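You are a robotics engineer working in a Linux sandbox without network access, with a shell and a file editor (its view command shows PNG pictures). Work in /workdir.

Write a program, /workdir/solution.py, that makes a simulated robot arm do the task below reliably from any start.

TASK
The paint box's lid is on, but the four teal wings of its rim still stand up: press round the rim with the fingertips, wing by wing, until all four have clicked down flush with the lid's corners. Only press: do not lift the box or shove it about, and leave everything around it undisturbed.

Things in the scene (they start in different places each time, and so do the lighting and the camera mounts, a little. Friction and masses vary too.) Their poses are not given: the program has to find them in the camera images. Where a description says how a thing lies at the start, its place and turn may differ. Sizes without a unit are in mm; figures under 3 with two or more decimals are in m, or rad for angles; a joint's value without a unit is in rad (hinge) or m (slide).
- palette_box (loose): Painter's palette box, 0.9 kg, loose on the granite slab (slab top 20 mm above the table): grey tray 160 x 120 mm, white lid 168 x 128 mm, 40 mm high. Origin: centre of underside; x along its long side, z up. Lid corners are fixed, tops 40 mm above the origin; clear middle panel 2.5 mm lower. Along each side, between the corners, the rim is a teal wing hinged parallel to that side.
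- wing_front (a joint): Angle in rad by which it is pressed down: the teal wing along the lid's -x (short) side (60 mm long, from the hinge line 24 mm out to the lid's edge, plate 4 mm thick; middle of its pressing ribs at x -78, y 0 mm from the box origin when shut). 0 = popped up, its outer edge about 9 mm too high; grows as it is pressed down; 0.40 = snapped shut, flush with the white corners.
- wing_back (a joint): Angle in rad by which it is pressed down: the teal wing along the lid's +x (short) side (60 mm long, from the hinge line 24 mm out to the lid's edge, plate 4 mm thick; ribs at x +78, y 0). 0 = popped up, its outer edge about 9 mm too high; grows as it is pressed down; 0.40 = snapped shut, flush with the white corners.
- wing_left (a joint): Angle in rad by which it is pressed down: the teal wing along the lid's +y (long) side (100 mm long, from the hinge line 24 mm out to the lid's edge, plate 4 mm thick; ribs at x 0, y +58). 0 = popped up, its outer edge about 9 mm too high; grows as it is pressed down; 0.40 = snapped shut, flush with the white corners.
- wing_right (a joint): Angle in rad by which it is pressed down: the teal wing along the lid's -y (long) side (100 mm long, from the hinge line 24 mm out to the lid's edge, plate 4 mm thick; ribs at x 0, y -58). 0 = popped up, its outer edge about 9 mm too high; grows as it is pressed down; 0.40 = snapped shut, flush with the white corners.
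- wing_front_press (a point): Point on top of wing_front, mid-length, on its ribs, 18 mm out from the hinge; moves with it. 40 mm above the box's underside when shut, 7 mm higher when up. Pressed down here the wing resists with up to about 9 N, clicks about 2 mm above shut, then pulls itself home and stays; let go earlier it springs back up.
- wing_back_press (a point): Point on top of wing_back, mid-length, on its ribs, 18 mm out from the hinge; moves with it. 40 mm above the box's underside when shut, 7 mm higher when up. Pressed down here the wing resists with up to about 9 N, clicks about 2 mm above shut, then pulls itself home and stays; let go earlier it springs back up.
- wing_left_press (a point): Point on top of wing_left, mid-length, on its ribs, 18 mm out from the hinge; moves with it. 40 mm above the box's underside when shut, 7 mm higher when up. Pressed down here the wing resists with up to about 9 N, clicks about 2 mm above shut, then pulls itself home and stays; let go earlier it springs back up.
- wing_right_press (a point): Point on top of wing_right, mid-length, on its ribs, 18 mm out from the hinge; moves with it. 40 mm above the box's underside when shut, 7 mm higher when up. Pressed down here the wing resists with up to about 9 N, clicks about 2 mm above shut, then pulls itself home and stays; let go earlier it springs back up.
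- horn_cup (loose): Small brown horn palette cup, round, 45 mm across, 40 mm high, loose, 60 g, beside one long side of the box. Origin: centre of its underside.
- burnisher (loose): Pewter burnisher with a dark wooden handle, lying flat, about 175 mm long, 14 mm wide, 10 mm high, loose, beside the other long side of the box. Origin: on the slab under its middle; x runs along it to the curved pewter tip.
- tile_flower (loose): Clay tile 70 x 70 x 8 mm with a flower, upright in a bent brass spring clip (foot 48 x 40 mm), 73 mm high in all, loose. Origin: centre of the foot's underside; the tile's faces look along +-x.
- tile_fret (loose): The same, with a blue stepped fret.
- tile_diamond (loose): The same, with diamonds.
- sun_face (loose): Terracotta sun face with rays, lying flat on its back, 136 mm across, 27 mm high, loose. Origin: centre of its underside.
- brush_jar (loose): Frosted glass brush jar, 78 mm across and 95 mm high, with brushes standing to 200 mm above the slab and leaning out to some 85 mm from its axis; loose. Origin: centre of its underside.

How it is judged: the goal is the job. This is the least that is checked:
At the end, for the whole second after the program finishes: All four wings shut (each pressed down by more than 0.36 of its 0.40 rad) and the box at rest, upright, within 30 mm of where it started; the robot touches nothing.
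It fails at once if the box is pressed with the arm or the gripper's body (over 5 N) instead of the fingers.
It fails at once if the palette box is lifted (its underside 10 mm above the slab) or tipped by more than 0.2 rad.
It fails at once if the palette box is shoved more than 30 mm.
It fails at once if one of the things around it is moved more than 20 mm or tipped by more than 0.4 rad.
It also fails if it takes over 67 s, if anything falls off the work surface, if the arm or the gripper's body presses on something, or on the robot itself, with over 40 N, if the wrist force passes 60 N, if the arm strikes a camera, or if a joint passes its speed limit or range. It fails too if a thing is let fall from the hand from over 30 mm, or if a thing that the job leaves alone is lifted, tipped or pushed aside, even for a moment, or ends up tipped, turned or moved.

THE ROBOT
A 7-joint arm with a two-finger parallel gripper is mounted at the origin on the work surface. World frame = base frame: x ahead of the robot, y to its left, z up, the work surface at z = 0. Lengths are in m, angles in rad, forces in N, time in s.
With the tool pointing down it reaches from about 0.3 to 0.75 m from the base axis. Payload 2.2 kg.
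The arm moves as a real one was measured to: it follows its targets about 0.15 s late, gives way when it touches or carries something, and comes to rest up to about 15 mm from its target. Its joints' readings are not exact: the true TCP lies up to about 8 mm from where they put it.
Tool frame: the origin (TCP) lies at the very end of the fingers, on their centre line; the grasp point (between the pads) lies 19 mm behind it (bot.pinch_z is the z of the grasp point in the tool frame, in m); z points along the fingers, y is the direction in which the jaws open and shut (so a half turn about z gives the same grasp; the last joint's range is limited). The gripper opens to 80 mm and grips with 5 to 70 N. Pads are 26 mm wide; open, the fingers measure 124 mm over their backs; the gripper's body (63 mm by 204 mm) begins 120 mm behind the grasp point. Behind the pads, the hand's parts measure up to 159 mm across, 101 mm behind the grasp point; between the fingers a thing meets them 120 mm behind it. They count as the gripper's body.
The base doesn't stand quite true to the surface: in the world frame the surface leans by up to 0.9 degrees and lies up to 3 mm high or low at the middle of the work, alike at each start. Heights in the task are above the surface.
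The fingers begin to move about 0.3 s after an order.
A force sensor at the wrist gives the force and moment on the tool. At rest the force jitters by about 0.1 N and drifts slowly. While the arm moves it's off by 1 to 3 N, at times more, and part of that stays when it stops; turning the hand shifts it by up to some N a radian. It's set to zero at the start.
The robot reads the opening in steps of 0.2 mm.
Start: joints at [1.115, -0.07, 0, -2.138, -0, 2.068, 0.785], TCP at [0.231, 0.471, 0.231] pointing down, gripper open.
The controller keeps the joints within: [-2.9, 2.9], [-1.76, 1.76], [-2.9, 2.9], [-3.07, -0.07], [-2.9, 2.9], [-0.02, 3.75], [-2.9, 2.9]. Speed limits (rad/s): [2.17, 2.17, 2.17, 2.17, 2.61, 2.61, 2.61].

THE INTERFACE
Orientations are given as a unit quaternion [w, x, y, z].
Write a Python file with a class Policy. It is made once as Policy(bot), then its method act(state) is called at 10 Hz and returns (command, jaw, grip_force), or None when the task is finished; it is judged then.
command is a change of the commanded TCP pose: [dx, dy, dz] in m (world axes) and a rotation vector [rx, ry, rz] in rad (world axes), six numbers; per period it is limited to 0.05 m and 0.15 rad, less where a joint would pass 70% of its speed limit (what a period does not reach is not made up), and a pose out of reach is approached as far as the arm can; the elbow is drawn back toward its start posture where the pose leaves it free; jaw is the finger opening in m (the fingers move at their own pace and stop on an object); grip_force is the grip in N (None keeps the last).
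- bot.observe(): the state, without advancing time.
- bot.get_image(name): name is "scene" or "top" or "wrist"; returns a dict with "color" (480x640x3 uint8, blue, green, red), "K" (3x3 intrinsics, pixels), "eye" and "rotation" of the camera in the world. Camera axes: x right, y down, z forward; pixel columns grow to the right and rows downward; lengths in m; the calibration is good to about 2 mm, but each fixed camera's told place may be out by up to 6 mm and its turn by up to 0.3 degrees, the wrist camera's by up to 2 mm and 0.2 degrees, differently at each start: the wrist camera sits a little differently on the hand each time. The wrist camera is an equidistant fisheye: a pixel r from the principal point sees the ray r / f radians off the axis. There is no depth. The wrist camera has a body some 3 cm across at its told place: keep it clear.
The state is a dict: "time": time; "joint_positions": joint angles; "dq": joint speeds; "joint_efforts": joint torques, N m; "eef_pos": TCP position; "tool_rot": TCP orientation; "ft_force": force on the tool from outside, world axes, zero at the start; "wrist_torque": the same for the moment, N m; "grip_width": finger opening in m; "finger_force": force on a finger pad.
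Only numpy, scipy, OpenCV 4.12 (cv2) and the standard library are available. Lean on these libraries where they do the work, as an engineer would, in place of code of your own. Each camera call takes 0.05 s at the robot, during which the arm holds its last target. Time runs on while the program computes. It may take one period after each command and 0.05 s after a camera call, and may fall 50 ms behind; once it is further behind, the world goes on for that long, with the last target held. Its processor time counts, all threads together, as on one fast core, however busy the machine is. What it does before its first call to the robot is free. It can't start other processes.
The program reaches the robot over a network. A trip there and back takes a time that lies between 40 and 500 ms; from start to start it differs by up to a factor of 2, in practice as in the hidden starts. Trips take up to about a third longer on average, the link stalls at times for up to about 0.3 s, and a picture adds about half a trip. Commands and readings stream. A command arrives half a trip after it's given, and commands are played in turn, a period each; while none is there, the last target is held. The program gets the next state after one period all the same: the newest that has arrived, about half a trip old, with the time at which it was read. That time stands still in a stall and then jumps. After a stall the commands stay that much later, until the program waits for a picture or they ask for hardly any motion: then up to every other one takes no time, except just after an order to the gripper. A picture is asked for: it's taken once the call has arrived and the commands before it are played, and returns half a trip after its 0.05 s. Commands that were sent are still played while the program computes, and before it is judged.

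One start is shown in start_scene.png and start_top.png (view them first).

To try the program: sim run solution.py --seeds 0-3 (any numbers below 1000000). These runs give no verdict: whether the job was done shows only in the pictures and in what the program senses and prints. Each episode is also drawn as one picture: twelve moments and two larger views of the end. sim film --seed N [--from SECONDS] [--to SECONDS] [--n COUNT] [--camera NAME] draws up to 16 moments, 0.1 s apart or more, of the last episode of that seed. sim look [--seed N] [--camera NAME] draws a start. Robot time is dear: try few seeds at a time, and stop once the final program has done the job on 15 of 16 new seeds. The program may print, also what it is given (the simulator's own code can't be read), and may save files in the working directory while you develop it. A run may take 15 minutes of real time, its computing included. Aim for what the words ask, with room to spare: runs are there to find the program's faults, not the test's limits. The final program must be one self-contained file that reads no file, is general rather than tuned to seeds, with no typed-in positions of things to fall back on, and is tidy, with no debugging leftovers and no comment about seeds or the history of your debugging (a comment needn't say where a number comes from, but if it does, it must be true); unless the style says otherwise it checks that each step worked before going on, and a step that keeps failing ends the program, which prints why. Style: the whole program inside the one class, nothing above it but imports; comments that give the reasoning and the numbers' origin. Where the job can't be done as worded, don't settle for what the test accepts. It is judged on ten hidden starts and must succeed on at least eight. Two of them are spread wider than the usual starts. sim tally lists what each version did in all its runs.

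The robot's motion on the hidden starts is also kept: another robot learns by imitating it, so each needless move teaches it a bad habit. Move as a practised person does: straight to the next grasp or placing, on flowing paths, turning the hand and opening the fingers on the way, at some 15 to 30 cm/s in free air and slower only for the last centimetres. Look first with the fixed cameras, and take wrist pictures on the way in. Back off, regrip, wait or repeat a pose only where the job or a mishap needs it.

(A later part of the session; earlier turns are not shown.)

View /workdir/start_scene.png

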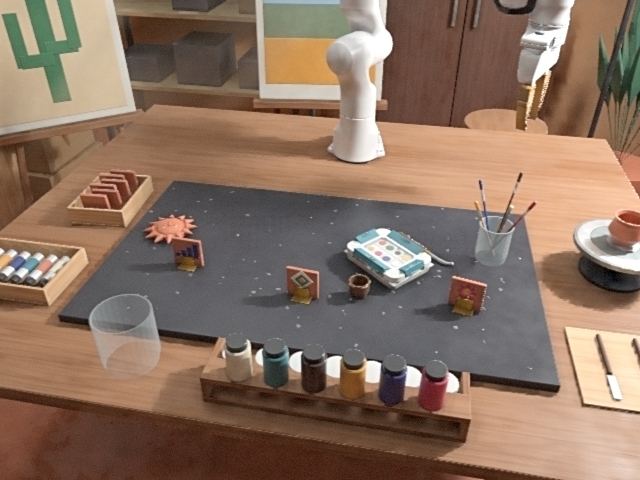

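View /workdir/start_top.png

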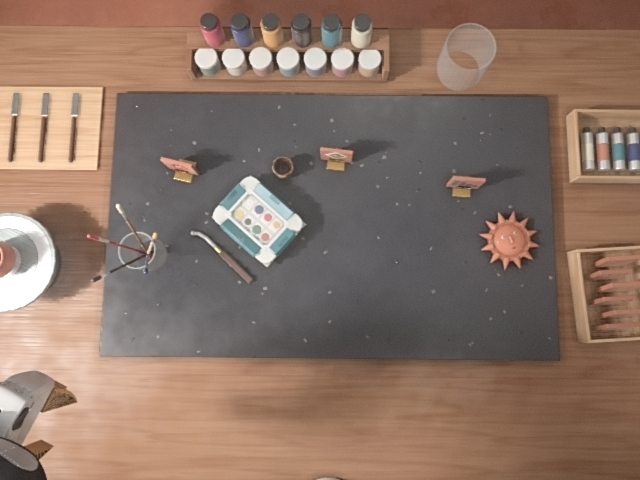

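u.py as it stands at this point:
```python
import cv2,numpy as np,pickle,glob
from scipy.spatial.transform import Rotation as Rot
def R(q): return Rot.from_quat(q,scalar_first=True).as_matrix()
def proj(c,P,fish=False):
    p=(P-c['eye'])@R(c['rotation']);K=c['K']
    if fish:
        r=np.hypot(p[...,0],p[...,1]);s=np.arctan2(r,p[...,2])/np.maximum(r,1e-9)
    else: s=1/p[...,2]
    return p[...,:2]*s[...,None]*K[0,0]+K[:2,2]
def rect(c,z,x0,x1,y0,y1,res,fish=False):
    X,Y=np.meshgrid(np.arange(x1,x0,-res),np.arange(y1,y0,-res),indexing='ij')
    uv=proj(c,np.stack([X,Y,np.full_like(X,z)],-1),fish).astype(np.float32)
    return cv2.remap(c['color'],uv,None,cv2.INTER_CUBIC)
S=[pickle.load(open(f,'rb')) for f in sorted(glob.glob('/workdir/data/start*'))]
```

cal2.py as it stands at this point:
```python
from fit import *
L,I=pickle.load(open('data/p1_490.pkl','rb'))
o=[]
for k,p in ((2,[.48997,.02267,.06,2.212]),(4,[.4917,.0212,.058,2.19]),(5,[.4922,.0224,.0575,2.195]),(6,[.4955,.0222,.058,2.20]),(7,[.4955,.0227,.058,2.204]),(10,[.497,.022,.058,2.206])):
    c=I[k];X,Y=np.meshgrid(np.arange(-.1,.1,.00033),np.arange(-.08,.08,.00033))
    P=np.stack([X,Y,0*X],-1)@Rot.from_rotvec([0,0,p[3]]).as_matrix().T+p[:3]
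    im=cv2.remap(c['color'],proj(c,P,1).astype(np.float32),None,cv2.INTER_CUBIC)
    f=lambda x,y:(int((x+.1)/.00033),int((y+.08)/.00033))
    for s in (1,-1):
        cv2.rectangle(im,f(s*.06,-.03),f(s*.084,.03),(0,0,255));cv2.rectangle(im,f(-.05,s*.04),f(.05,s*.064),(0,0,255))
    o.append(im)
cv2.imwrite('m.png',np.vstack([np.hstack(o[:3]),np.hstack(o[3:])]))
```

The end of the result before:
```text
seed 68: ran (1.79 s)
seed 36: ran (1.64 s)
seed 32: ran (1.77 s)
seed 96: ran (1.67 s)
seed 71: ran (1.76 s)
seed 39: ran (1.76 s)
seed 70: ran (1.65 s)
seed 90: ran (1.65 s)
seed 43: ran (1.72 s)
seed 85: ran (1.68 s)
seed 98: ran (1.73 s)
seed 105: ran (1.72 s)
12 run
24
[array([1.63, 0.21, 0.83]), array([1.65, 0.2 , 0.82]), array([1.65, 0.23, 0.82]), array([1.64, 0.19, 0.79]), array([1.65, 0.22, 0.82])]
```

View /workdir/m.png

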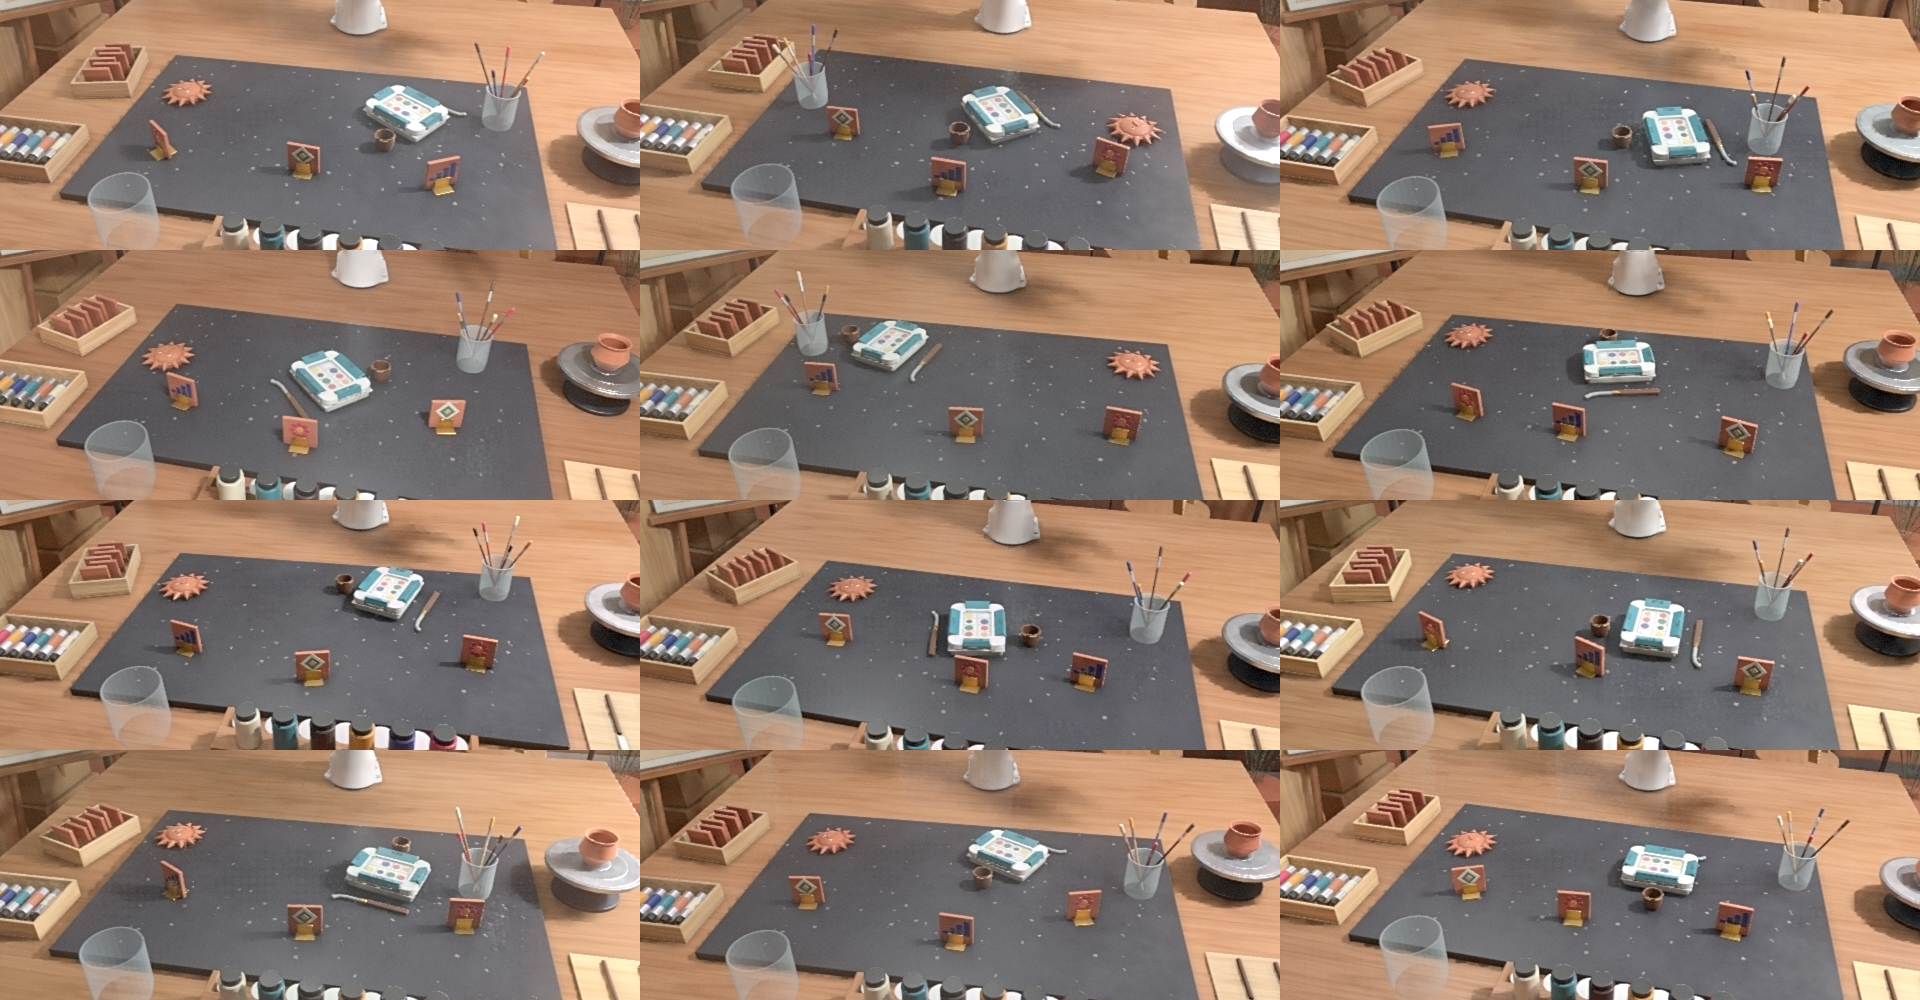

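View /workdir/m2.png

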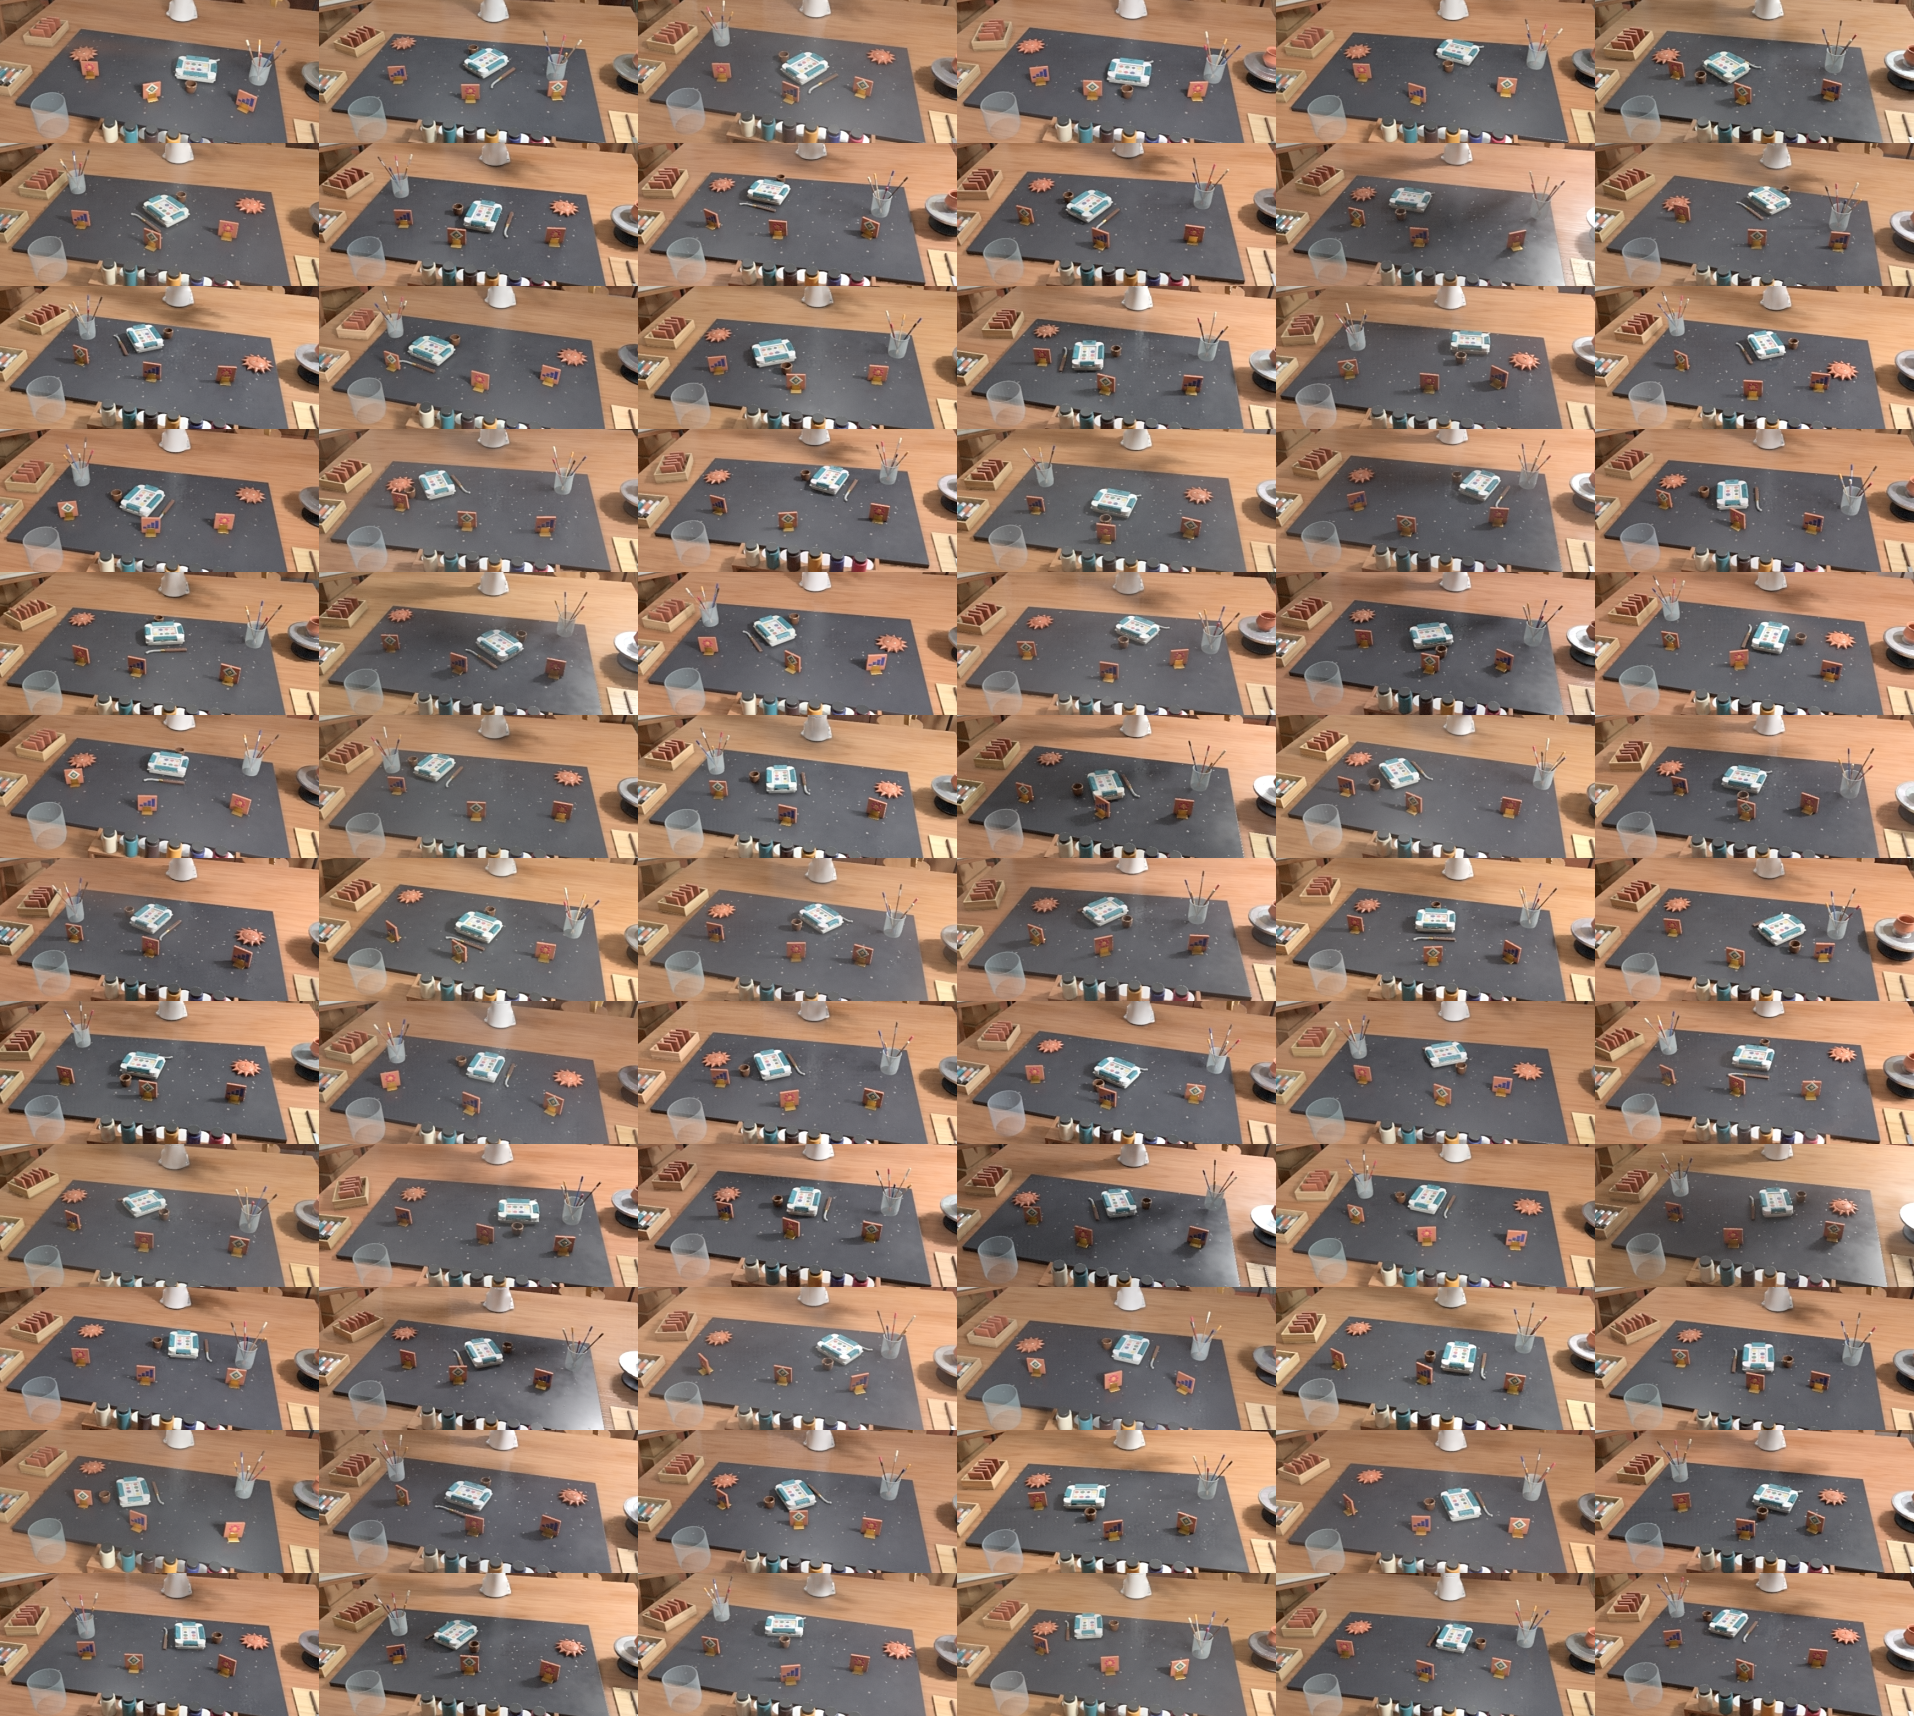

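```bash
cd /workdir; cat > solution.py <<'E'
import itertools

import cv2
import numpy as np
from scipy.interpolate import PchipInterpolator
from scipy.optimize import least_squares
from scipy.spatial.transform import Rotation, Slerp


class Policy:
    """Presses the four wings of the palette box shut with the closed fingertips.

    The fixed cameras find the box and the brush jar. The hand closes on its way
    to the first wing, refines the box's pose with one wrist picture, and goes
    once round the rim. Every press is checked by touch, and a last wrist
    picture on the way up checks all four by sight. Units: m, rad, N, s.
    """

    PERIOD = 0.1

    # The box, from the task. Wings are listed going round the rim; OUT points
    # from a wing's hinge to its free edge and ALONG runs along the hinge.
    NAMES = ("back", "left", "front", "right")
    OUT = np.array([[1.0, 0, 0], [0, 1, 0], [-1, 0, 0], [0, -1, 0]])
    ALONG = np.roll(OUT, -1, axis=0)
    HINGE = np.array([0.060, 0.040, 0.060, 0.040])
    HALF_LENGTH = np.array([0.030, 0.050, 0.030, 0.050])
    WING_WIDTH = 0.024
    WING_RISE = 0.40
    RIBS = 0.018 * np.cos(WING_RISE)  # a raised wing's ribs, out from the hinge
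    SLAB_Z = 0.020
    LID_Z = SLAB_Z + 0.040
    # Measured in wrist pictures: a skirt hangs from each wing's free edge, and
    # the round white corners cover the ends of a wing once it is shut.
    SKIRT = 0.0105
    CORNER_OVERLAP = 0.0045

    # The brush jar, from the task: the only thing as tall as the hand's body.
    JAR_RADIUS, JAR_TOP = 0.039, SLAB_Z + 0.095
    BRUSH_RADIUS, BRUSH_TOP = 0.085, SLAB_Z + 0.200
    JAR_MARGIN = 0.025  # fixed cameras' error, about 12 mm, plus the arm's

    # The fixed pictures are searched on a grid over the arm's reach.
    GRID_ORIGIN, GRID_SIZE, CELL = np.array([0.28, -0.56]), (135, 280), 0.004

    # Heights of the fingertips over the lid. From LOOK the wrist camera has the
    # whole box in view and the tips clear the tiles, 33 mm taller than the box.
    LOOK = 0.065
    HOP = 0.034
    PRESS_START = 0.020
    TRAVEL_SPEED = 0.28

    # Measured on the arm: joint friction leaves the tips nearer the base than
    # commanded going down and farther going up, and a vertical push comes with
    # an outward one that would slide the box unless the push is slanted.
    DRIFT_DOWN, DRIFT_UP, SLANT = 0.0055, 0.006, 0.27

    # A wing resists with up to 9 N at its ribs, so only a shut one bears
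    # PRESS_FORCE. The arm yields about 1 mm per N, so a command no deeper than
    # MAX_DEPTH below the lid keeps the wrist well under its 60 N.
    TOUCH_FORCE, PRESS_FORCE = 2.5, 14.0
    MAX_DEPTH = 0.042
    MIN_STROKE = 0.004  # of the 7 mm the ribs sink; touch is felt a little late
    ROUNDS = 3

    class Failure(Exception):
        """A step that cannot be made to work; the text says why."""

    def __init__(self, bot):
        self.bot = bot
        self.state = None
        self.position = None  # commanded TCP pose, the sum of all commands
        self.rotation = None
        self.steps = self.job()

    def act(self, state):
        self.state = state
        if self.position is None:
            self.position = np.array(state["eef_pos"])
            self.rotation = self.from_quat(state["tool_rot"])
        try:
            command = next(self.steps, None)
        except self.Failure as why:
            print(f"Giving up: {why}")
            return None
        # The jaws stay shut: together the fingers make one narrow, stiff tip.
        return None if command is None else (command, 0.0, 40.0)

    # ------------------------------------------------------------------ the job

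    def job(self):
        top, scene = self.bot.get_image("top"), self.bot.get_image("scene")
        box = self.find_box(top)
        jar = self.find_jar(top, scene, box)
        posture = self.choose_posture(box, jar)
        order = self.choose_order(box, posture)
        yield from self.approach(self.above(box, order[0], self.LOOK), posture, jar)

        raised = np.ones(4, bool)
        box = self.fit_box(self.bot.get_image("wrist"), box, raised)
        for _ in range(self.ROUNDS):
            pressed = None
            for wing in [w for w in order if raised[w]]:
                yield from self.move_over(box, wing, pressed)
                raised[wing] = not (yield from self.press(box, wing))
                pressed = wing
                if raised[wing]:
                    print(f"The {self.NAMES[wing]} wing did not feel shut; looking.")
                    break
            yield from self.withdraw(box, pressed, order[-1])
            picture = self.bot.get_image("wrist")
            box = self.fit_box(picture, box, raised)
            raised = self.see_raised(picture, box, raised)
            if not raised.any():
                print("All four wings are shut.")
                return
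        names = ", ".join(itertools.compress(self.NAMES, raised))
        raise self.Failure(f"still up after {self.ROUNDS} rounds: {names}")

    # ----------------------------------------------------------------- planning
    # A box pose is (x, y, z, yaw) of the middle of the lid's top.

    def above(self, box, wing, height):
        """The point at a height over the lid, above a wing's ribs."""
        local = self.OUT[wing] * (self.HINGE[wing] + self.RIBS) + [0, 0, height]
        return box[:3] + self.about_z(box[3]).apply(local)

    def jar_shortfall(self, tips, rotations, jar):
        """How far the hand, at any of these poses, is inside the jar's margin."""
        # The hand's outline in the tool frame: tip, fingers' roots and the
        # body's underside (task's sizes), and the wrist camera's underside.
        hand = [(0, 0, 0), (0, -0.08, -0.12), (0, 0.08, -0.12)]
        hand += itertools.product((-0.032, 0.032), np.linspace(-0.102, 0.102, 7), [-0.139])
        hand += itertools.product((0.055, 0.086), (0.0, 0.03), [-0.171])
        points = tips[:, None] + np.array(hand) @ np.swapaxes(rotations.as_matrix(), -1, -2)
        z = points[..., 2]
        spread = np.interp(z, [self.JAR_TOP, self.BRUSH_TOP], [self.JAR_RADIUS, self.BRUSH_RADIUS])
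        beside = np.linalg.norm(points[..., :2] - jar, axis=-1) - spread
        over = 1.5 * (z - self.BRUSH_TOP)  # heights are better known than places
        return max(0.0, self.JAR_MARGIN - np.maximum(beside, over).min())

    def choose_posture(self, box, jar):
        """The least turn and lean of the hand that keeps it off the brushes.

        The tips fit on a wing whichever way they are turned, so one posture
        serves for all four, and mostly it is the one the hand already has.
        """
        tips = np.array([self.above(box, wing, 0.0) for wing in range(4)])
        away = self.unit(np.append(box[:2] - jar, 0.0))
        lean_axis = np.cross([0, 0, 1], away)

        def posture(turn, lean):
            return Rotation.from_rotvec(lean * lean_axis) * self.about_z(turn) * self.rotation

        def cost(option):
            turn, lean = option
            return abs(turn) + 4 * lean + 200 * self.jar_shortfall(tips, posture(turn, lean), jar)

        options = itertools.product(np.linspace(-0.9, 0.9, 13), np.linspace(0, 0.2, 5))
        return posture(*min(options, key=cost))

    def choose_order(self, box, posture):
        """Once round the rim, starting and ending where the camera sees best.

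        The camera sits on the tool's +x side and the fingers hide what lies
        behind them, so the best view is from the wing farthest to the -x side.
        """
        ahead = self.about_z(box[3]).apply(self.OUT) @ posture.apply([1, 0, 0])
        last = int(np.argmin(ahead))
        way = 1 if ahead[(last + 1) % 4] < ahead[(last - 1) % 4] else -1
        return [(last + way * k) % 4 for k in range(1, 5)]

    def choose_path(self, goal, turning, jar):
        """The shortest of a family of Bezier curves that clears the brushes."""
        start, span = self.position, goal - self.position
        inward = self.unit(np.cross([0, 0, 1], span))
        inward *= -np.sign(inward @ start)
        s = np.linspace(0, 1, 41)[:, None]
        rotations = turning(s[:, 0])

        def curve(swerve, lift):
            bow = swerve * inward + [0, 0, lift]
            first = start + span * [0.35, 0.35, 0.1] + bow
            second = start + span * [0.85, 0.85, 0.4] + bow * 0.6
            return ((1 - s) ** 3 * start + 3 * s * (1 - s) ** 2 * first
                    + 3 * s ** 2 * (1 - s) * second + s ** 3 * goal)

        def cost(path):
            cramped = max(0.0, 0.33 - np.linalg.norm(path[:, :2], axis=1).min())
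            # The moving arm strays from its path, so pass a little wider.
            near = self.jar_shortfall(path - 0.015 * inward - [0, 0, 0.01], rotations, jar)
            return self.arc_length(path)[-1] + 50 * (cramped + near)

        options = itertools.product(np.linspace(0, 0.24, 7), np.linspace(0, 0.12, 4))
        return min((curve(*option) for option in options), key=cost)

    # ------------------------------------------------------------------- motion

    def step_to(self, position, rotation=None):
        """The command that takes the commanded pose to the given one."""
        rotation = self.rotation if rotation is None else rotation
        command = np.r_[position - self.position, (rotation * self.rotation.inv()).as_rotvec()]
        self.position, self.rotation = np.array(position), rotation
        return command

    def glide(self, *waypoints):
        """Move smoothly, without overshoot, through (time, point) pairs."""
        times, points = zip((0.0, self.position), *waypoints)
        spline = PchipInterpolator(times, points)
        for t in np.linspace(0, times[-1], round(times[-1] / self.PERIOD) + 1)[1:]:
            yield self.step_to(spline(t))

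    def approach(self, goal, posture, jar):
        """One sweep from the start to the box, turning the hand on the way."""
        turning = Slerp([0, 1], Rotation.concatenate([self.rotation, posture]))
        path = self.choose_path(goal, turning, jar)
        length = self.arc_length(path)
        ramp = 5  # periods to reach full speed, and to lose it
        # At least 1.6 s, so that the fingers have shut before the wrist picture.
        count = max(16, int(np.ceil(length[-1] / self.TRAVEL_SPEED / self.PERIOD)) + ramp - 1)
        speeds = np.convolve(np.ones(count - ramp + 1), np.ones(ramp))
        covered = np.cumsum(speeds) / speeds.sum() * length[-1]
        shares = np.interp(covered, length, np.linspace(0, 1, len(path)))
        for point, share in zip(PchipInterpolator(length, path)(covered), shares):
            yield self.step_to(point, turning(share))

    def lift_off(self, box, wing):
        """The command at which the tips rise straight off a pressed wing."""
        point = self.above(box, wing, 0.012)
        return point - self.DRIFT_UP * self.outward(point)

    def move_over(self, box, wing, pressed):
        """Arrive over a wing, already descending, from the last wing or a look."""
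        goal = self.above(box, wing, self.PRESS_START)
        goal += self.DRIFT_DOWN * self.outward(goal)
        if pressed is None:
            duration = max(0.5, np.linalg.norm(goal - self.position) / 0.14)
            yield from self.glide((duration, goal))
            return
        free = self.lift_off(box, pressed)
        duration = max(0.7, np.linalg.norm(goal - free) / 0.14)
        arc = [(0.3 + share * duration, np.append((free + part * (goal - free))[:2], box[2] + self.HOP))
               for share, part in ((0.3, 0.2), (0.7, 0.85))]
        yield from self.glide((0.3, free), *arc, (0.3 + duration, goal))

    def press(self, box, wing):
        """Push down until the wing bears PRESS_FORCE; say whether it felt shut.

        It did if the tips sank by the wing's stroke between the first touch and
        that force: on a fixed part, or a wing that has not clicked, they don't.
        The push slows as the force builds, for its reading arrives late.
        """
        inward = -self.outward(self.position)
        unloaded = np.clip(self.state["ft_force"][2], -3.0, 3.0)
        touch_z = None
        while self.position[2] > box[2] - self.MAX_DEPTH:
            force, z = self.state["ft_force"][2] - unloaded, self.state["eef_pos"][2]
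            if force > self.TOUCH_FORCE and touch_z is None and z < box[2] + 0.015:
                touch_z = z
            if force > self.PRESS_FORCE:
                return touch_z is not None and touch_z - z > self.MIN_STROKE
            if z < box[2] - 0.015:  # passing beside the box
                break
            height = self.position[2] - box[2]
            step = self.PERIOD * np.interp(height, [-0.024, -0.010, 0.020], [0.02, 0.04, 0.07])
            slant = self.SLANT * inward * (height < -0.004)
            yield self.step_to(self.position + step * (slant - [0, 0, 1]))
        return False

    def withdraw(self, box, pressed, viewpoint):
        """Rise clear of the box, to look from above the viewpoint wing."""
        free, goal = self.lift_off(box, pressed), self.above(box, viewpoint, self.LOOK)
        if pressed == viewpoint:
            goal[:2] = free[:2]
        clear = np.append(free[:2], box[2] + self.HOP)
        duration = max(0.3, np.linalg.norm(goal - clear) / 0.14)
        yield from self.glide((0.3, free), (0.5, clear), (0.5 + duration, goal))

    # ------------------------------------------------------------ fixed cameras

    def plan_view(self, picture, channel, offset):
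        """For each grid cell, the channel's value at an offset (x, y, z) from it."""
        corner = np.append(self.GRID_ORIGIN, 0.0) + offset - picture["eye"]
        grid = np.column_stack([[self.CELL, 0, 0], [0, self.CELL, 0], corner])
        homography = picture["K"] @ self.from_quat(picture["rotation"]).as_matrix().T @ grid
        return cv2.warpPerspective(channel, homography, self.GRID_SIZE,
                                   flags=cv2.INTER_LINEAR | cv2.WARP_INVERSE_MAP,
                                   borderMode=cv2.BORDER_REPLICATE)

    def find_box(self, top):
        """Rough box pose: the best match of the four wings' pattern to the teal."""
        teal = np.clip(self.tealness(top["color"]), 0, 25)
        plan = self.plan_view(top, teal, [0, 0, self.LID_Z + 0.004])
        half = 28  # cells; takes in the lid's corners
        plan = cv2.copyMakeBorder(plan, *[half] * 4, cv2.BORDER_CONSTANT)
        cells = self.CELL * np.mgrid[-half:half + 1, -half:half + 1][::-1].transpose(1, 2, 0)
        matches = []
        for yaw in np.radians(np.arange(0, 180, 4)):  # the box is the same turned by half
            turn = self.about_z(yaw)
            out = cells @ turn.apply(self.OUT)[:, :2].T - self.HINGE
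            along = cells @ turn.apply(self.ALONG)[:, :2].T
            wings = (out > 0) & (out < self.WING_WIDTH) & (np.abs(along) < self.HALF_LENGTH)
            pattern = wings.any(axis=-1).astype(np.float32)
            pattern -= pattern.mean()
            match = cv2.matchTemplate(plan, pattern / (25 * (pattern ** 2).sum()), cv2.TM_CCORR)
            _, score, _, cell = cv2.minMaxLoc(match)
            matches.append((score, *(self.GRID_ORIGIN + self.CELL * np.array(cell)), self.LID_Z, yaw))
        score, *box = max(matches)
        self.dbg = [score]
        if score < 0.4:
            raise self.Failure("no box with teal wings in the top picture")
        return np.array(box)

    def find_jar(self, top, scene, box):
        """Where the frosted jar stands: its outline is paler inside than outside.

        From the top that is its rim, from the scene camera its sides and foot.
        Glare on the slab can hide it from one camera, so both have a vote.
        """
        middle = self.GRID_ORIGIN + self.CELL * np.array(self.GRID_SIZE) / 2
        facing = np.arctan2(*(scene["eye"][:2] - middle)[::-1])
        rim = [(a, self.JAR_TOP) for a in np.arange(16) * np.pi / 8]
        sides = [(facing + a, self.SLAB_Z + h) for a in (-np.pi / 2, np.pi / 2) for h in (0.01, 0.035, 0.06, 0.085)]
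        foot = [(facing + a, self.SLAB_Z) for a in (-0.9, -0.3, 0.3, 0.9)]
        votes = 0.0
        for picture, outline, reach in ((top, rim, 0.003), (scene, sides + foot, 0.008)):
            blue, _, red = cv2.split(cv2.blur(picture["color"].astype(np.float32), (2, 2)))
            pale = np.log(np.maximum(2 * blue - red, 50))  # low on wood and clay
            vote = 0.0
            for angle, z in outline:
                inside, outside = (self.plan_view(picture, pale, [r * np.cos(angle), r * np.sin(angle), z])
                                   for r in (self.JAR_RADIUS - reach, self.JAR_RADIUS + reach))
                vote += np.clip((inside - outside) / 0.25, -1, 1) / len(outline)
            # The cameras may disagree by a few cells.
            votes += (vote + cv2.dilate(vote, np.ones((5, 5)))) / 4
        places = self.GRID_ORIGIN + self.CELL * np.indices(votes.shape)[::-1].transpose(1, 2, 0)
        votes[np.linalg.norm(places - box[:2], axis=-1) < 0.12] = 0  # the pale lid
        self.votes, self.places = votes, places
        if votes.max() < 0.3:
            raise self.Failure("cannot see the brush jar, so no path is known to be clear")
        return places.reshape(-1, 2)[votes.argmax()]

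    # ------------------------------------------------------------- wrist camera

    def wing_masks(self, picture):
        """Masks of the teal wings and of what the yellow fingers hide."""
        color = cv2.GaussianBlur(picture["color"], (3, 3), 0)
        hsv = cv2.cvtColor(color, cv2.COLOR_BGR2HSV)
        # The wings' hue is 89 to 95 in the pictures; that keeps the paints out.
        core = cv2.morphologyEx(cv2.inRange(hsv, (85, 30, 40), (100, 255, 255)), cv2.MORPH_OPEN, np.ones((3, 3)))
        if not core.any():
            raise self.Failure("the wrist camera sees no teal wings")
        teal = self.tealness(color)
        # Half the wings' own tealness puts the edge in the middle of its blur.
        wings = (teal > 0.5 * np.median(teal[core > 0])) & (cv2.dilate(core, np.ones((5, 5))) > 0)
        wings = cv2.morphologyEx(wings.astype(np.uint8), cv2.MORPH_CLOSE, np.ones((3, 3)))
        fingers = cv2.dilate(cv2.inRange(hsv, (8, 70, 40), (30, 255, 255)), np.ones((11, 11)))
        return wings, fingers

    def wing_gaps(self, box, raised, eye, rays):
        """By how much each ray misses the nearest wing (negative: it hits).

        A wing's outline is that of two rectangles that start at its hinge: the
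        plate, and the one that reaches to the lower edge of the skirt.
        """
        to_box = self.about_z(-box[3])
        eye, rays = to_box.apply(eye - box[:3]), to_box.apply(rays)
        eye_out, rays_out, rays_z = self.OUT @ eye - self.HINGE, rays @ self.OUT.T, rays[:, 2:]
        half_length = self.HALF_LENGTH - np.where(raised, 0, self.CORNER_OVERLAP / 2)
        gaps = []
        for drop in (0.0, self.SKIRT):
            width = np.hypot(self.WING_WIDTH, drop)
            slope = self.WING_RISE * raised - np.arctan2(drop, self.WING_WIDTH)
            cos, sin = np.cos(slope), np.sin(slope)
            t = (eye_out * sin - eye[2] * cos) / (rays_z * cos - rays_out * sin)
            out = (eye_out + t * rays_out) * cos + (eye[2] + t * rays_z) * sin
            along = self.ALONG @ eye + t * (rays @ self.ALONG.T)
            gaps.append(np.maximum(np.abs(out - width / 2) - width / 2, np.abs(along) - half_length))
        return np.min(gaps, axis=(0, 2))

    def fit_box(self, picture, box, raised):
        """Refine the box pose by fitting the wings' outline in a wrist picture.

        The camera's told pose comes from the same joint readings as the TCP's,
        so their error drops out of the aim.
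        """
        wings, fingers = self.wing_masks(picture)
        contours, _ = cv2.findContours(wings, cv2.RETR_EXTERNAL, cv2.CHAIN_APPROX_NONE)
        pixels = np.vstack(contours)[::2, 0]
        pixels = pixels[fingers[pixels[:, 1], pixels[:, 0]] == 0]
        eye, rays = picture["eye"], self.fisheye_rays(picture, pixels)
        rays = rays[rays[:, 2] < -0.3]
        rays = rays[self.wing_gaps(box, raised, eye, rays) < 0.025]
        if len(rays) < 80:
            raise self.Failure("the wrist camera does not see the wings where the box should be")

        def misfit(pose):  # in mm; contour pixels lie about 0.3 mm inside the edge
            return 1000 * self.wing_gaps(pose, raised, eye, rays) + 0.3

        # The guess can be off by half a wing's width, which would pair inner
        # edges with outer ones; so start from its neighbours too.
        shifts = [(dx, dy, 0, 0) for dx, dy in itertools.product(np.linspace(-0.018, 0.018, 7), repeat=2)]
        guess = min(box + np.array(shifts), key=lambda pose: np.abs(misfit(pose)).mean())
        fit = least_squares(misfit, guess, loss="soft_l1", f_scale=0.5, x_scale=[1, 1, 1, 10], ftol=1e-4)
        self.dbg = [np.median(np.abs(fit.fun)), len(rays)]
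        if np.median(np.abs(fit.fun)) > 1.5 or abs(fit.x[2] - self.LID_Z) > 0.02:
            raise self.Failure("the wings in the wrist picture do not fit the box's shape")
        return fit.x

    def see_raised(self, picture, box, felt_raised):
        """Which wings stand up, told by whether the white corners cover their ends.

        For a wing whose ends are both hidden, what was felt stands.
        """
        wings, fingers = self.wing_masks(picture)
        raised = felt_raised.copy()
        # Sample the last 10 mm of each end, where the corner reaches farthest.
        short = 0.010
        out, inset = np.meshgrid([0.011, 0.013, 0.015], np.linspace(0, short, 21))
        self.cov = []
        for wing in range(4):
            covered = []
            for end in (-1, 1):
                local = (np.outer(self.HINGE[wing] + out, self.OUT[wing])
                         + np.outer(end * (self.HALF_LENGTH[wing] - inset), self.ALONG[wing]))
                u, v = self.fisheye_pixels(picture, box[:3] + self.about_z(box[3]).apply(local)).T
                if wings[v, u].any() and not fingers[v, u].any():
                    covered.append(short * (1 - wings[v, u].mean()))
            self.cov.append(np.round(np.array(covered) * 1e3, 1).tolist())
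            if covered:
                raised[wing] = np.mean(covered) < self.CORNER_OVERLAP / 2
        return raised

    def fisheye_rays(self, picture, pixels):
        """World directions seen by pixels of the equidistant fisheye."""
        off_axis = (pixels - picture["K"][:2, 2]) / picture["K"][0, 0]
        angle = np.linalg.norm(off_axis, axis=1, keepdims=True)
        return self.from_quat(picture["rotation"]).apply(np.hstack([off_axis * np.sinc(angle / np.pi), np.cos(angle)]))

    def fisheye_pixels(self, picture, points):
        """The pixels, kept within the picture, that see world points."""
        seen = self.from_quat(picture["rotation"]).inv().apply(points - picture["eye"])
        pixels = cv2.fisheye.distortPoints((seen[:, :2] / seen[:, 2:])[None], picture["K"], np.zeros(4))[0]
        return np.clip(np.rint(pixels), 0, np.array(picture["color"].shape[1::-1]) - 1).astype(int)

    # ------------------------------------------------------------ small helpers

    @staticmethod
    def tealness(color):
        """Blue and green over red: about zero on the white lid and the grey slab."""
        blue, green, red = cv2.split(color.astype(np.float32))
        return np.minimum(blue, green) - red

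    @staticmethod
    def from_quat(quaternion):
        return Rotation.from_quat(np.roll(quaternion, -1))

    @staticmethod
    def about_z(angle):
        return Rotation.from_rotvec([0, 0, angle])

    @staticmethod
    def unit(vector):
        return vector / np.linalg.norm(vector)

    @classmethod
    def outward(cls, point):
        """The level direction away from the robot's base."""
        return cls.unit(point * [1, 1, 0])

    @staticmethod
    def arc_length(path):
        return np.r_[0, np.cumsum(np.linalg.norm(np.diff(path, axis=0), axis=1))]
E
cat > off.py <<'E'
from u import *
import time
from solution import Policy
np.set_printoptions(precision=3,suppress=True,linewidth=200)
for d in S:
    p=Policy(None);p.position=d['state']['eef_pos'];p.rotation=p.from_quat(d['state']['tool_rot'])
    t=[time.process_time()];b=p.find_box(d['top']);t+=[time.process_time()];j=p.find_jar(d['top'],d['scene'],b);t+=[time.process_time()]
    v=p.votes.copy();v1=v.max();v[np.linalg.norm(p.places-j,axis=-1)<.05]=0
    po=p.choose_posture(b,j);r0=p.rotation;o=p.choose_order(b,po);t+=[time.process_time()]
    tips=np.array([p.above(b,w,0) for w in range(4)]);sf=p.jar_shortfall(tips,po,j)
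    c=np.array(list(p.approach(p.above(b,o[0],p.LOOK),po,j)));t+=[time.process_time()]
    P=d['state']['eef_pos']+np.cumsum(c[:,:3],0)
    print(b,'%.2f'%p.dbg[0],j,'%.2f %.2f'%(v1,v.max()),(po*r0.inv()).as_rotvec(),'sf %.3f'%sf,len(c),'zmax %.3f rmin %.2f'%(P[:,2].max(),np.hypot(P[:,0],P[:,1]).min()),np.diff(t))
L,I=pickle.load(open('data/p1_490.pkl','rb'))
tr=[[1,1,1,1]]*3+[[0,1,1,1]]*2+[[0,0,1,1]]*2+[[0,0,0,1]]*2+[[0,0,0,0]]*2
b0=p.find_box(I[0])
for c,t in list(zip(I,tr))[1:]:
  for t2 in (t,[0,0,0,0]):
    t0=time.process_time();b=p.fit_box(c,b0,np.array(t2,bool));r=p.see_raised(c,b,np.array(t2,bool));print(b*1e3,np.array(p.dbg),t,r*1,p.cov,'%.3f'%(time.process_time()-t0))
E
python3 off.py
```

```text
[0.492 0.032 0.06  2.234] 0.91 [ 0.52  -0.372] 0.69 0.50 [ 0.  0. -0.] sf 0.000 26 zmax 0.230 rmin 0.44 [0.073 0.054 0.008 0.009]
[ 0.492 -0.092  0.06   1.117] 0.88 [ 0.504 -0.432] 0.77 0.46 [ 0.  0. -0.] sf 0.000 26 zmax 0.230 rmin 0.39 [0.076 0.06  0.007 0.01 ]
[ 0.648 -0.1    0.06   1.187] 0.91 [ 0.428 -0.368] 0.78 0.51 [0. 0. 0.] sf 0.000 28 zmax 0.230 rmin 0.45 [0.075 0.062 0.004 0.008]
[0.48  0.212 0.06  2.653] 0.91 [ 0.544 -0.428] 0.72 0.49 [ 0.  0. -0.] sf 0.000 21 zmax 0.230 rmin 0.50 [0.075 0.051 0.004 0.005]
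[0.54  0.056 0.06  1.047] 0.90 [ 0.476 -0.388] 0.71 0.44 [ 0.  0. -0.] sf 0.000 25 zmax 0.230 rmin 0.48 [0.045 0.035 0.004 0.006]
[0.492 0.024 0.06  2.513] 0.86 [ 0.532 -0.36 ] 0.77 0.45 [0. 0. 0.] sf 0.000 26 zmax 0.230 rmin 0.45 [0.049 0.039 0.004 0.005]
[0.452 0.236 0.06  0.14 ] 0.89 [ 0.452 -0.412] 0.84 0.55 [ 0.  0. -0.] sf 0.000 16 zmax 0.230 rmin 0.44 [0.041 0.032 0.004 0.005]
[0.552 0.212 0.06  1.606] 0.90 [0.508 0.428] 0.65 0.45 [0.1   0.005 0.3  ] sf 0.000 19 zmax 0.230 rmin 0.50 [0.041 0.034 0.004 0.006]
[0.516 0.08  0.06  0.489] 0.87 [ 0.504 -0.396] 0.74 0.45 [ 0.  0. -0.] sf 0.000 24 zmax 0.230 rmin 0.46 [0.045 0.032 0.004 0.005]
[ 0.576 -0.096  0.06   1.815] 0.90 [0.524 0.396] 0.73 0.54 [ 0.  0. -0.] sf 0.000 28 zmax 0.230 rmin 0.42 [0.063 0.058 0.008 0.01 ]
[ 0.616 -0.148  0.06   0.279] 0.89 [ 0.504 -0.38 ] 0.74 0.43 [ 0.  0. -0.] sf 0.000 30 zmax 0.230 rmin 0.41 [0.073 0.058 0.006 0.01 ]
[ 0.552 -0.108  0.06   1.745] 0.89 [0.424 0.432] 0.95 0.49 [ 0.  0. -0.] sf 0.000 28 zmax 0.230 rmin 0.40 [0.067 0.061 0.004 0.008]
[0.536 0.196 0.06  0.977] 0.90 [0.516 0.42 ] 0.51 0.44 [-0.    0.    0.15] sf 0.000 22 zmax 0.230 rmin 0.51 [0.073 0.065 0.006 0.008]
[0.564 0.068 0.06  0.628] 0.81 [ 0.58 -0.4 ] 0.79 0.48 [0. 0. 0.] sf 0.000 26 zmax 0.230 rmin 0.48 [0.071 0.063 0.007 0.01 ]
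[0.608 0.16  0.06  0.279] 0.84 [0.576 0.36 ] 0.66 0.47 [ 0.099  0.016 -0.   ] sf 0.000 21 zmax 0.230 rmin 0.49 [0.072 0.061 0.006 0.01 ]
[0.62  0.024 0.06  0.768] 0.87 [0.452 0.348] 0.90 0.53 [0. 0. 0.] sf 0.000 28 zmax 0.230 rmin 0.44 [0.07  0.061 0.007 0.01 ]
[ 0.488 -0.212  0.06   2.862] 0.90 [ 0.508 -0.416] 0.80 0.48 [0.   0.   0.15] sf 0.000 29 zmax 0.230 rmin 0.35 [0.071 0.062 0.007 0.01 ]
[0.52  0.028 0.06  1.815] 0.90 [0.496 0.432] 0.63 0.54 [ 0.  0. -0.] sf 0.000 23 zmax 0.230 rmin 0.42 [0.07  0.062 0.007 0.01 ]
[0.484 0.144 0.06  2.862] 0.87 [0.352 0.404] 0.55 0.55 [ 0.  0. -0.] sf 0.000 19 zmax 0.259 rmin 0.42 [0.069 0.061 0.007 0.01 ]
[0.592 0.012 0.06  0.209] 0.72 [0.496 0.4  ] 0.51 0.46 [ 0.  0. -0.] sf 0.000 25 zmax 0.230 rmin 0.44 [0.067 0.058 0.007 0.011]
[0.608 0.128 0.06  0.   ] 0.91 [0.46  0.404] 0.51 0.47 [ 0.  0. -0.] sf 0.000 21 zmax 0.230 rmin 0.48 [0.069 0.061 0.008 0.008]
[0.572 0.156 0.06  1.257] 0.91 [0.58  0.352] 0.78 0.47 [ 0.148 -0.029  0.299] sf 0.000 23 zmax 0.230 rmin 0.51 [0.075 0.056 0.005 0.008]
[0.492 0.104 0.06  1.117] 0.91 [0.568 0.428] 0.65 0.47 [0. 0. 0.] sf 0.000 20 zmax 0.230 rmin 0.44 [0.074 0.052 0.006 0.01 ]
[0.556 0.108 0.06  1.536] 0.90 [0.496 0.428] 0.59 0.46 [0. 0. 0.] sf 0.000 21 zmax 0.230 rmin 0.47 [0.069 0.061 0.006 0.01 ]
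[ 490.296   20.75    63.136 2210.897] [  0.31 298.  ] [1, 1, 1, 1] [1 1 1 1] [[1.1], [0.0], [0.0, 1.0], [0.0, 1.3]] 0.050
[ 490.441   23.45    71.759 2209.275] [  0.519 298.   ] [1, 1, 1, 1] [1 1 1 1] [[1.9], [0.5], [0.0, 1.3], [0.5, 1.7]] 0.048
[ 489.95    22.607   61.586 2212.459] [  0.245 316.   ] [1, 1, 1, 1] [1 1 1 1] [[1.4], [], [0.0, 1.0], [0.0, 1.3]] 0.045
[ 490.11    25.488   70.165 2209.526] [  0.49 316.  ] [1, 1, 1, 1] [1 0 1 1] [[1.7], [], [0.3, 0.8], [0.5, 1.1]] 0.048
[ 490.105   23.523   59.394 2205.243] [  0.274 318.   ] [0, 1, 1, 1] [0 1 1 1] [[3.2], [], [0.0, 1.1], [0.0, 0.8]] 0.050
[ 489.522   27.912   69.459 2205.287] [  0.384 318.   ] [0, 1, 1, 1] [1 0 1 1] [[1.6], [], [0.6, 0.5], [0.2, 1.7]] 0.052
[ 491.467   20.946   57.344 2190.757] [  0.42 522.  ] [0, 1, 1, 1] [0 1 1 1] [[2.4, 2.9], [0.2], [0.0, 0.0], [0.0, 0.0]] 0.051
[ 492.051   21.322   61.336 2188.955] [  0.544 522.   ] [0, 1, 1, 1] [0 1 1 1] [[2.9, 2.9], [0.5], [0.0, 0.3], [0.0, 0.0]] 0.043
[ 491.928   22.176   57.132 2196.315] [  0.617 601.   ] [0, 0, 1, 1] [0 0 1 1] [[1.7, 3.2], [2.5, 2.2], [0.0, 0.0], [0.0, 0.0]] 0.037
[ 492.389   22.378   59.741 2195.128] [  0.679 601.   ] [0, 0, 1, 1] [0 0 1 1] [[2.4, 2.7], [2.4, 3.0], [0.0, 0.0], [0.0, 0.2]] 0.059
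[ 495.571   22.271   57.964 2200.35 ] [  0.462 439.   ] [0, 0, 1, 1] [0 0 1 1] [[1.9, 2.9], [3.2], [1.1], [0.8, 0.0]] 0.048
[ 496.734   22.24    59.944 2203.346] [  0.903 439.   ] [0, 0, 1, 1] [0 0 1 1] [[2.2, 2.9], [2.7], [1.9], [1.3, 0.0]] 0.052
[ 495.704   22.763   57.494 2209.154] [  0.425 484.   ] [0, 0, 0, 1] [0 1 1 1] [[1.9, 3.2], [1.9], [1.3], [1.0, 0.0]] 0.052
[ 496.964   22.687   59.376 2208.362] [  0.835 484.   ] [0, 0, 0, 1] [0 0 1 1] [[1.7, 2.9], [2.4], [1.7], [1.7, 0.0]] 0.048
[ 496.881   23.521   59.129 2221.84 ] [  0.349 200.   ] [0, 0, 0, 1] [1 0 0 1] [[2.1], [], [], [0.2]] 0.043
[ 496.96    23.757   61.22  2220.813] [  0.438 200.   ] [0, 0, 0, 1] [1 0 0 1] [[1.3], [], [], [0.3]] 0.049
[ 495.813   23.819   58.887 2222.087] [  0.562 201.   ] [0, 0, 0, 0] [0 0 0 1] [[0.8, 3.8], [], [], [1.6]] 0.040
[ 495.813   23.819   58.887 2222.087] [  0.562 201.   ] [0, 0, 0, 0] [0 0 0 1] [[0.8, 3.8], [], [], [1.6]] 0.041
[ 496.224   21.396   59.741 2200.227] [  0.658 188.   ] [0, 0, 0, 0] [0 0 0 1] [[1.7, 3.0], [], [], [1.0, 0.8]] 0.039
[ 496.224   21.396   59.741 2200.227] [  0.658 188.   ] [0, 0, 0, 0] [0 0 0 1] [[1.7, 3.0], [], [], [1.0, 0.8]] 0.042
```

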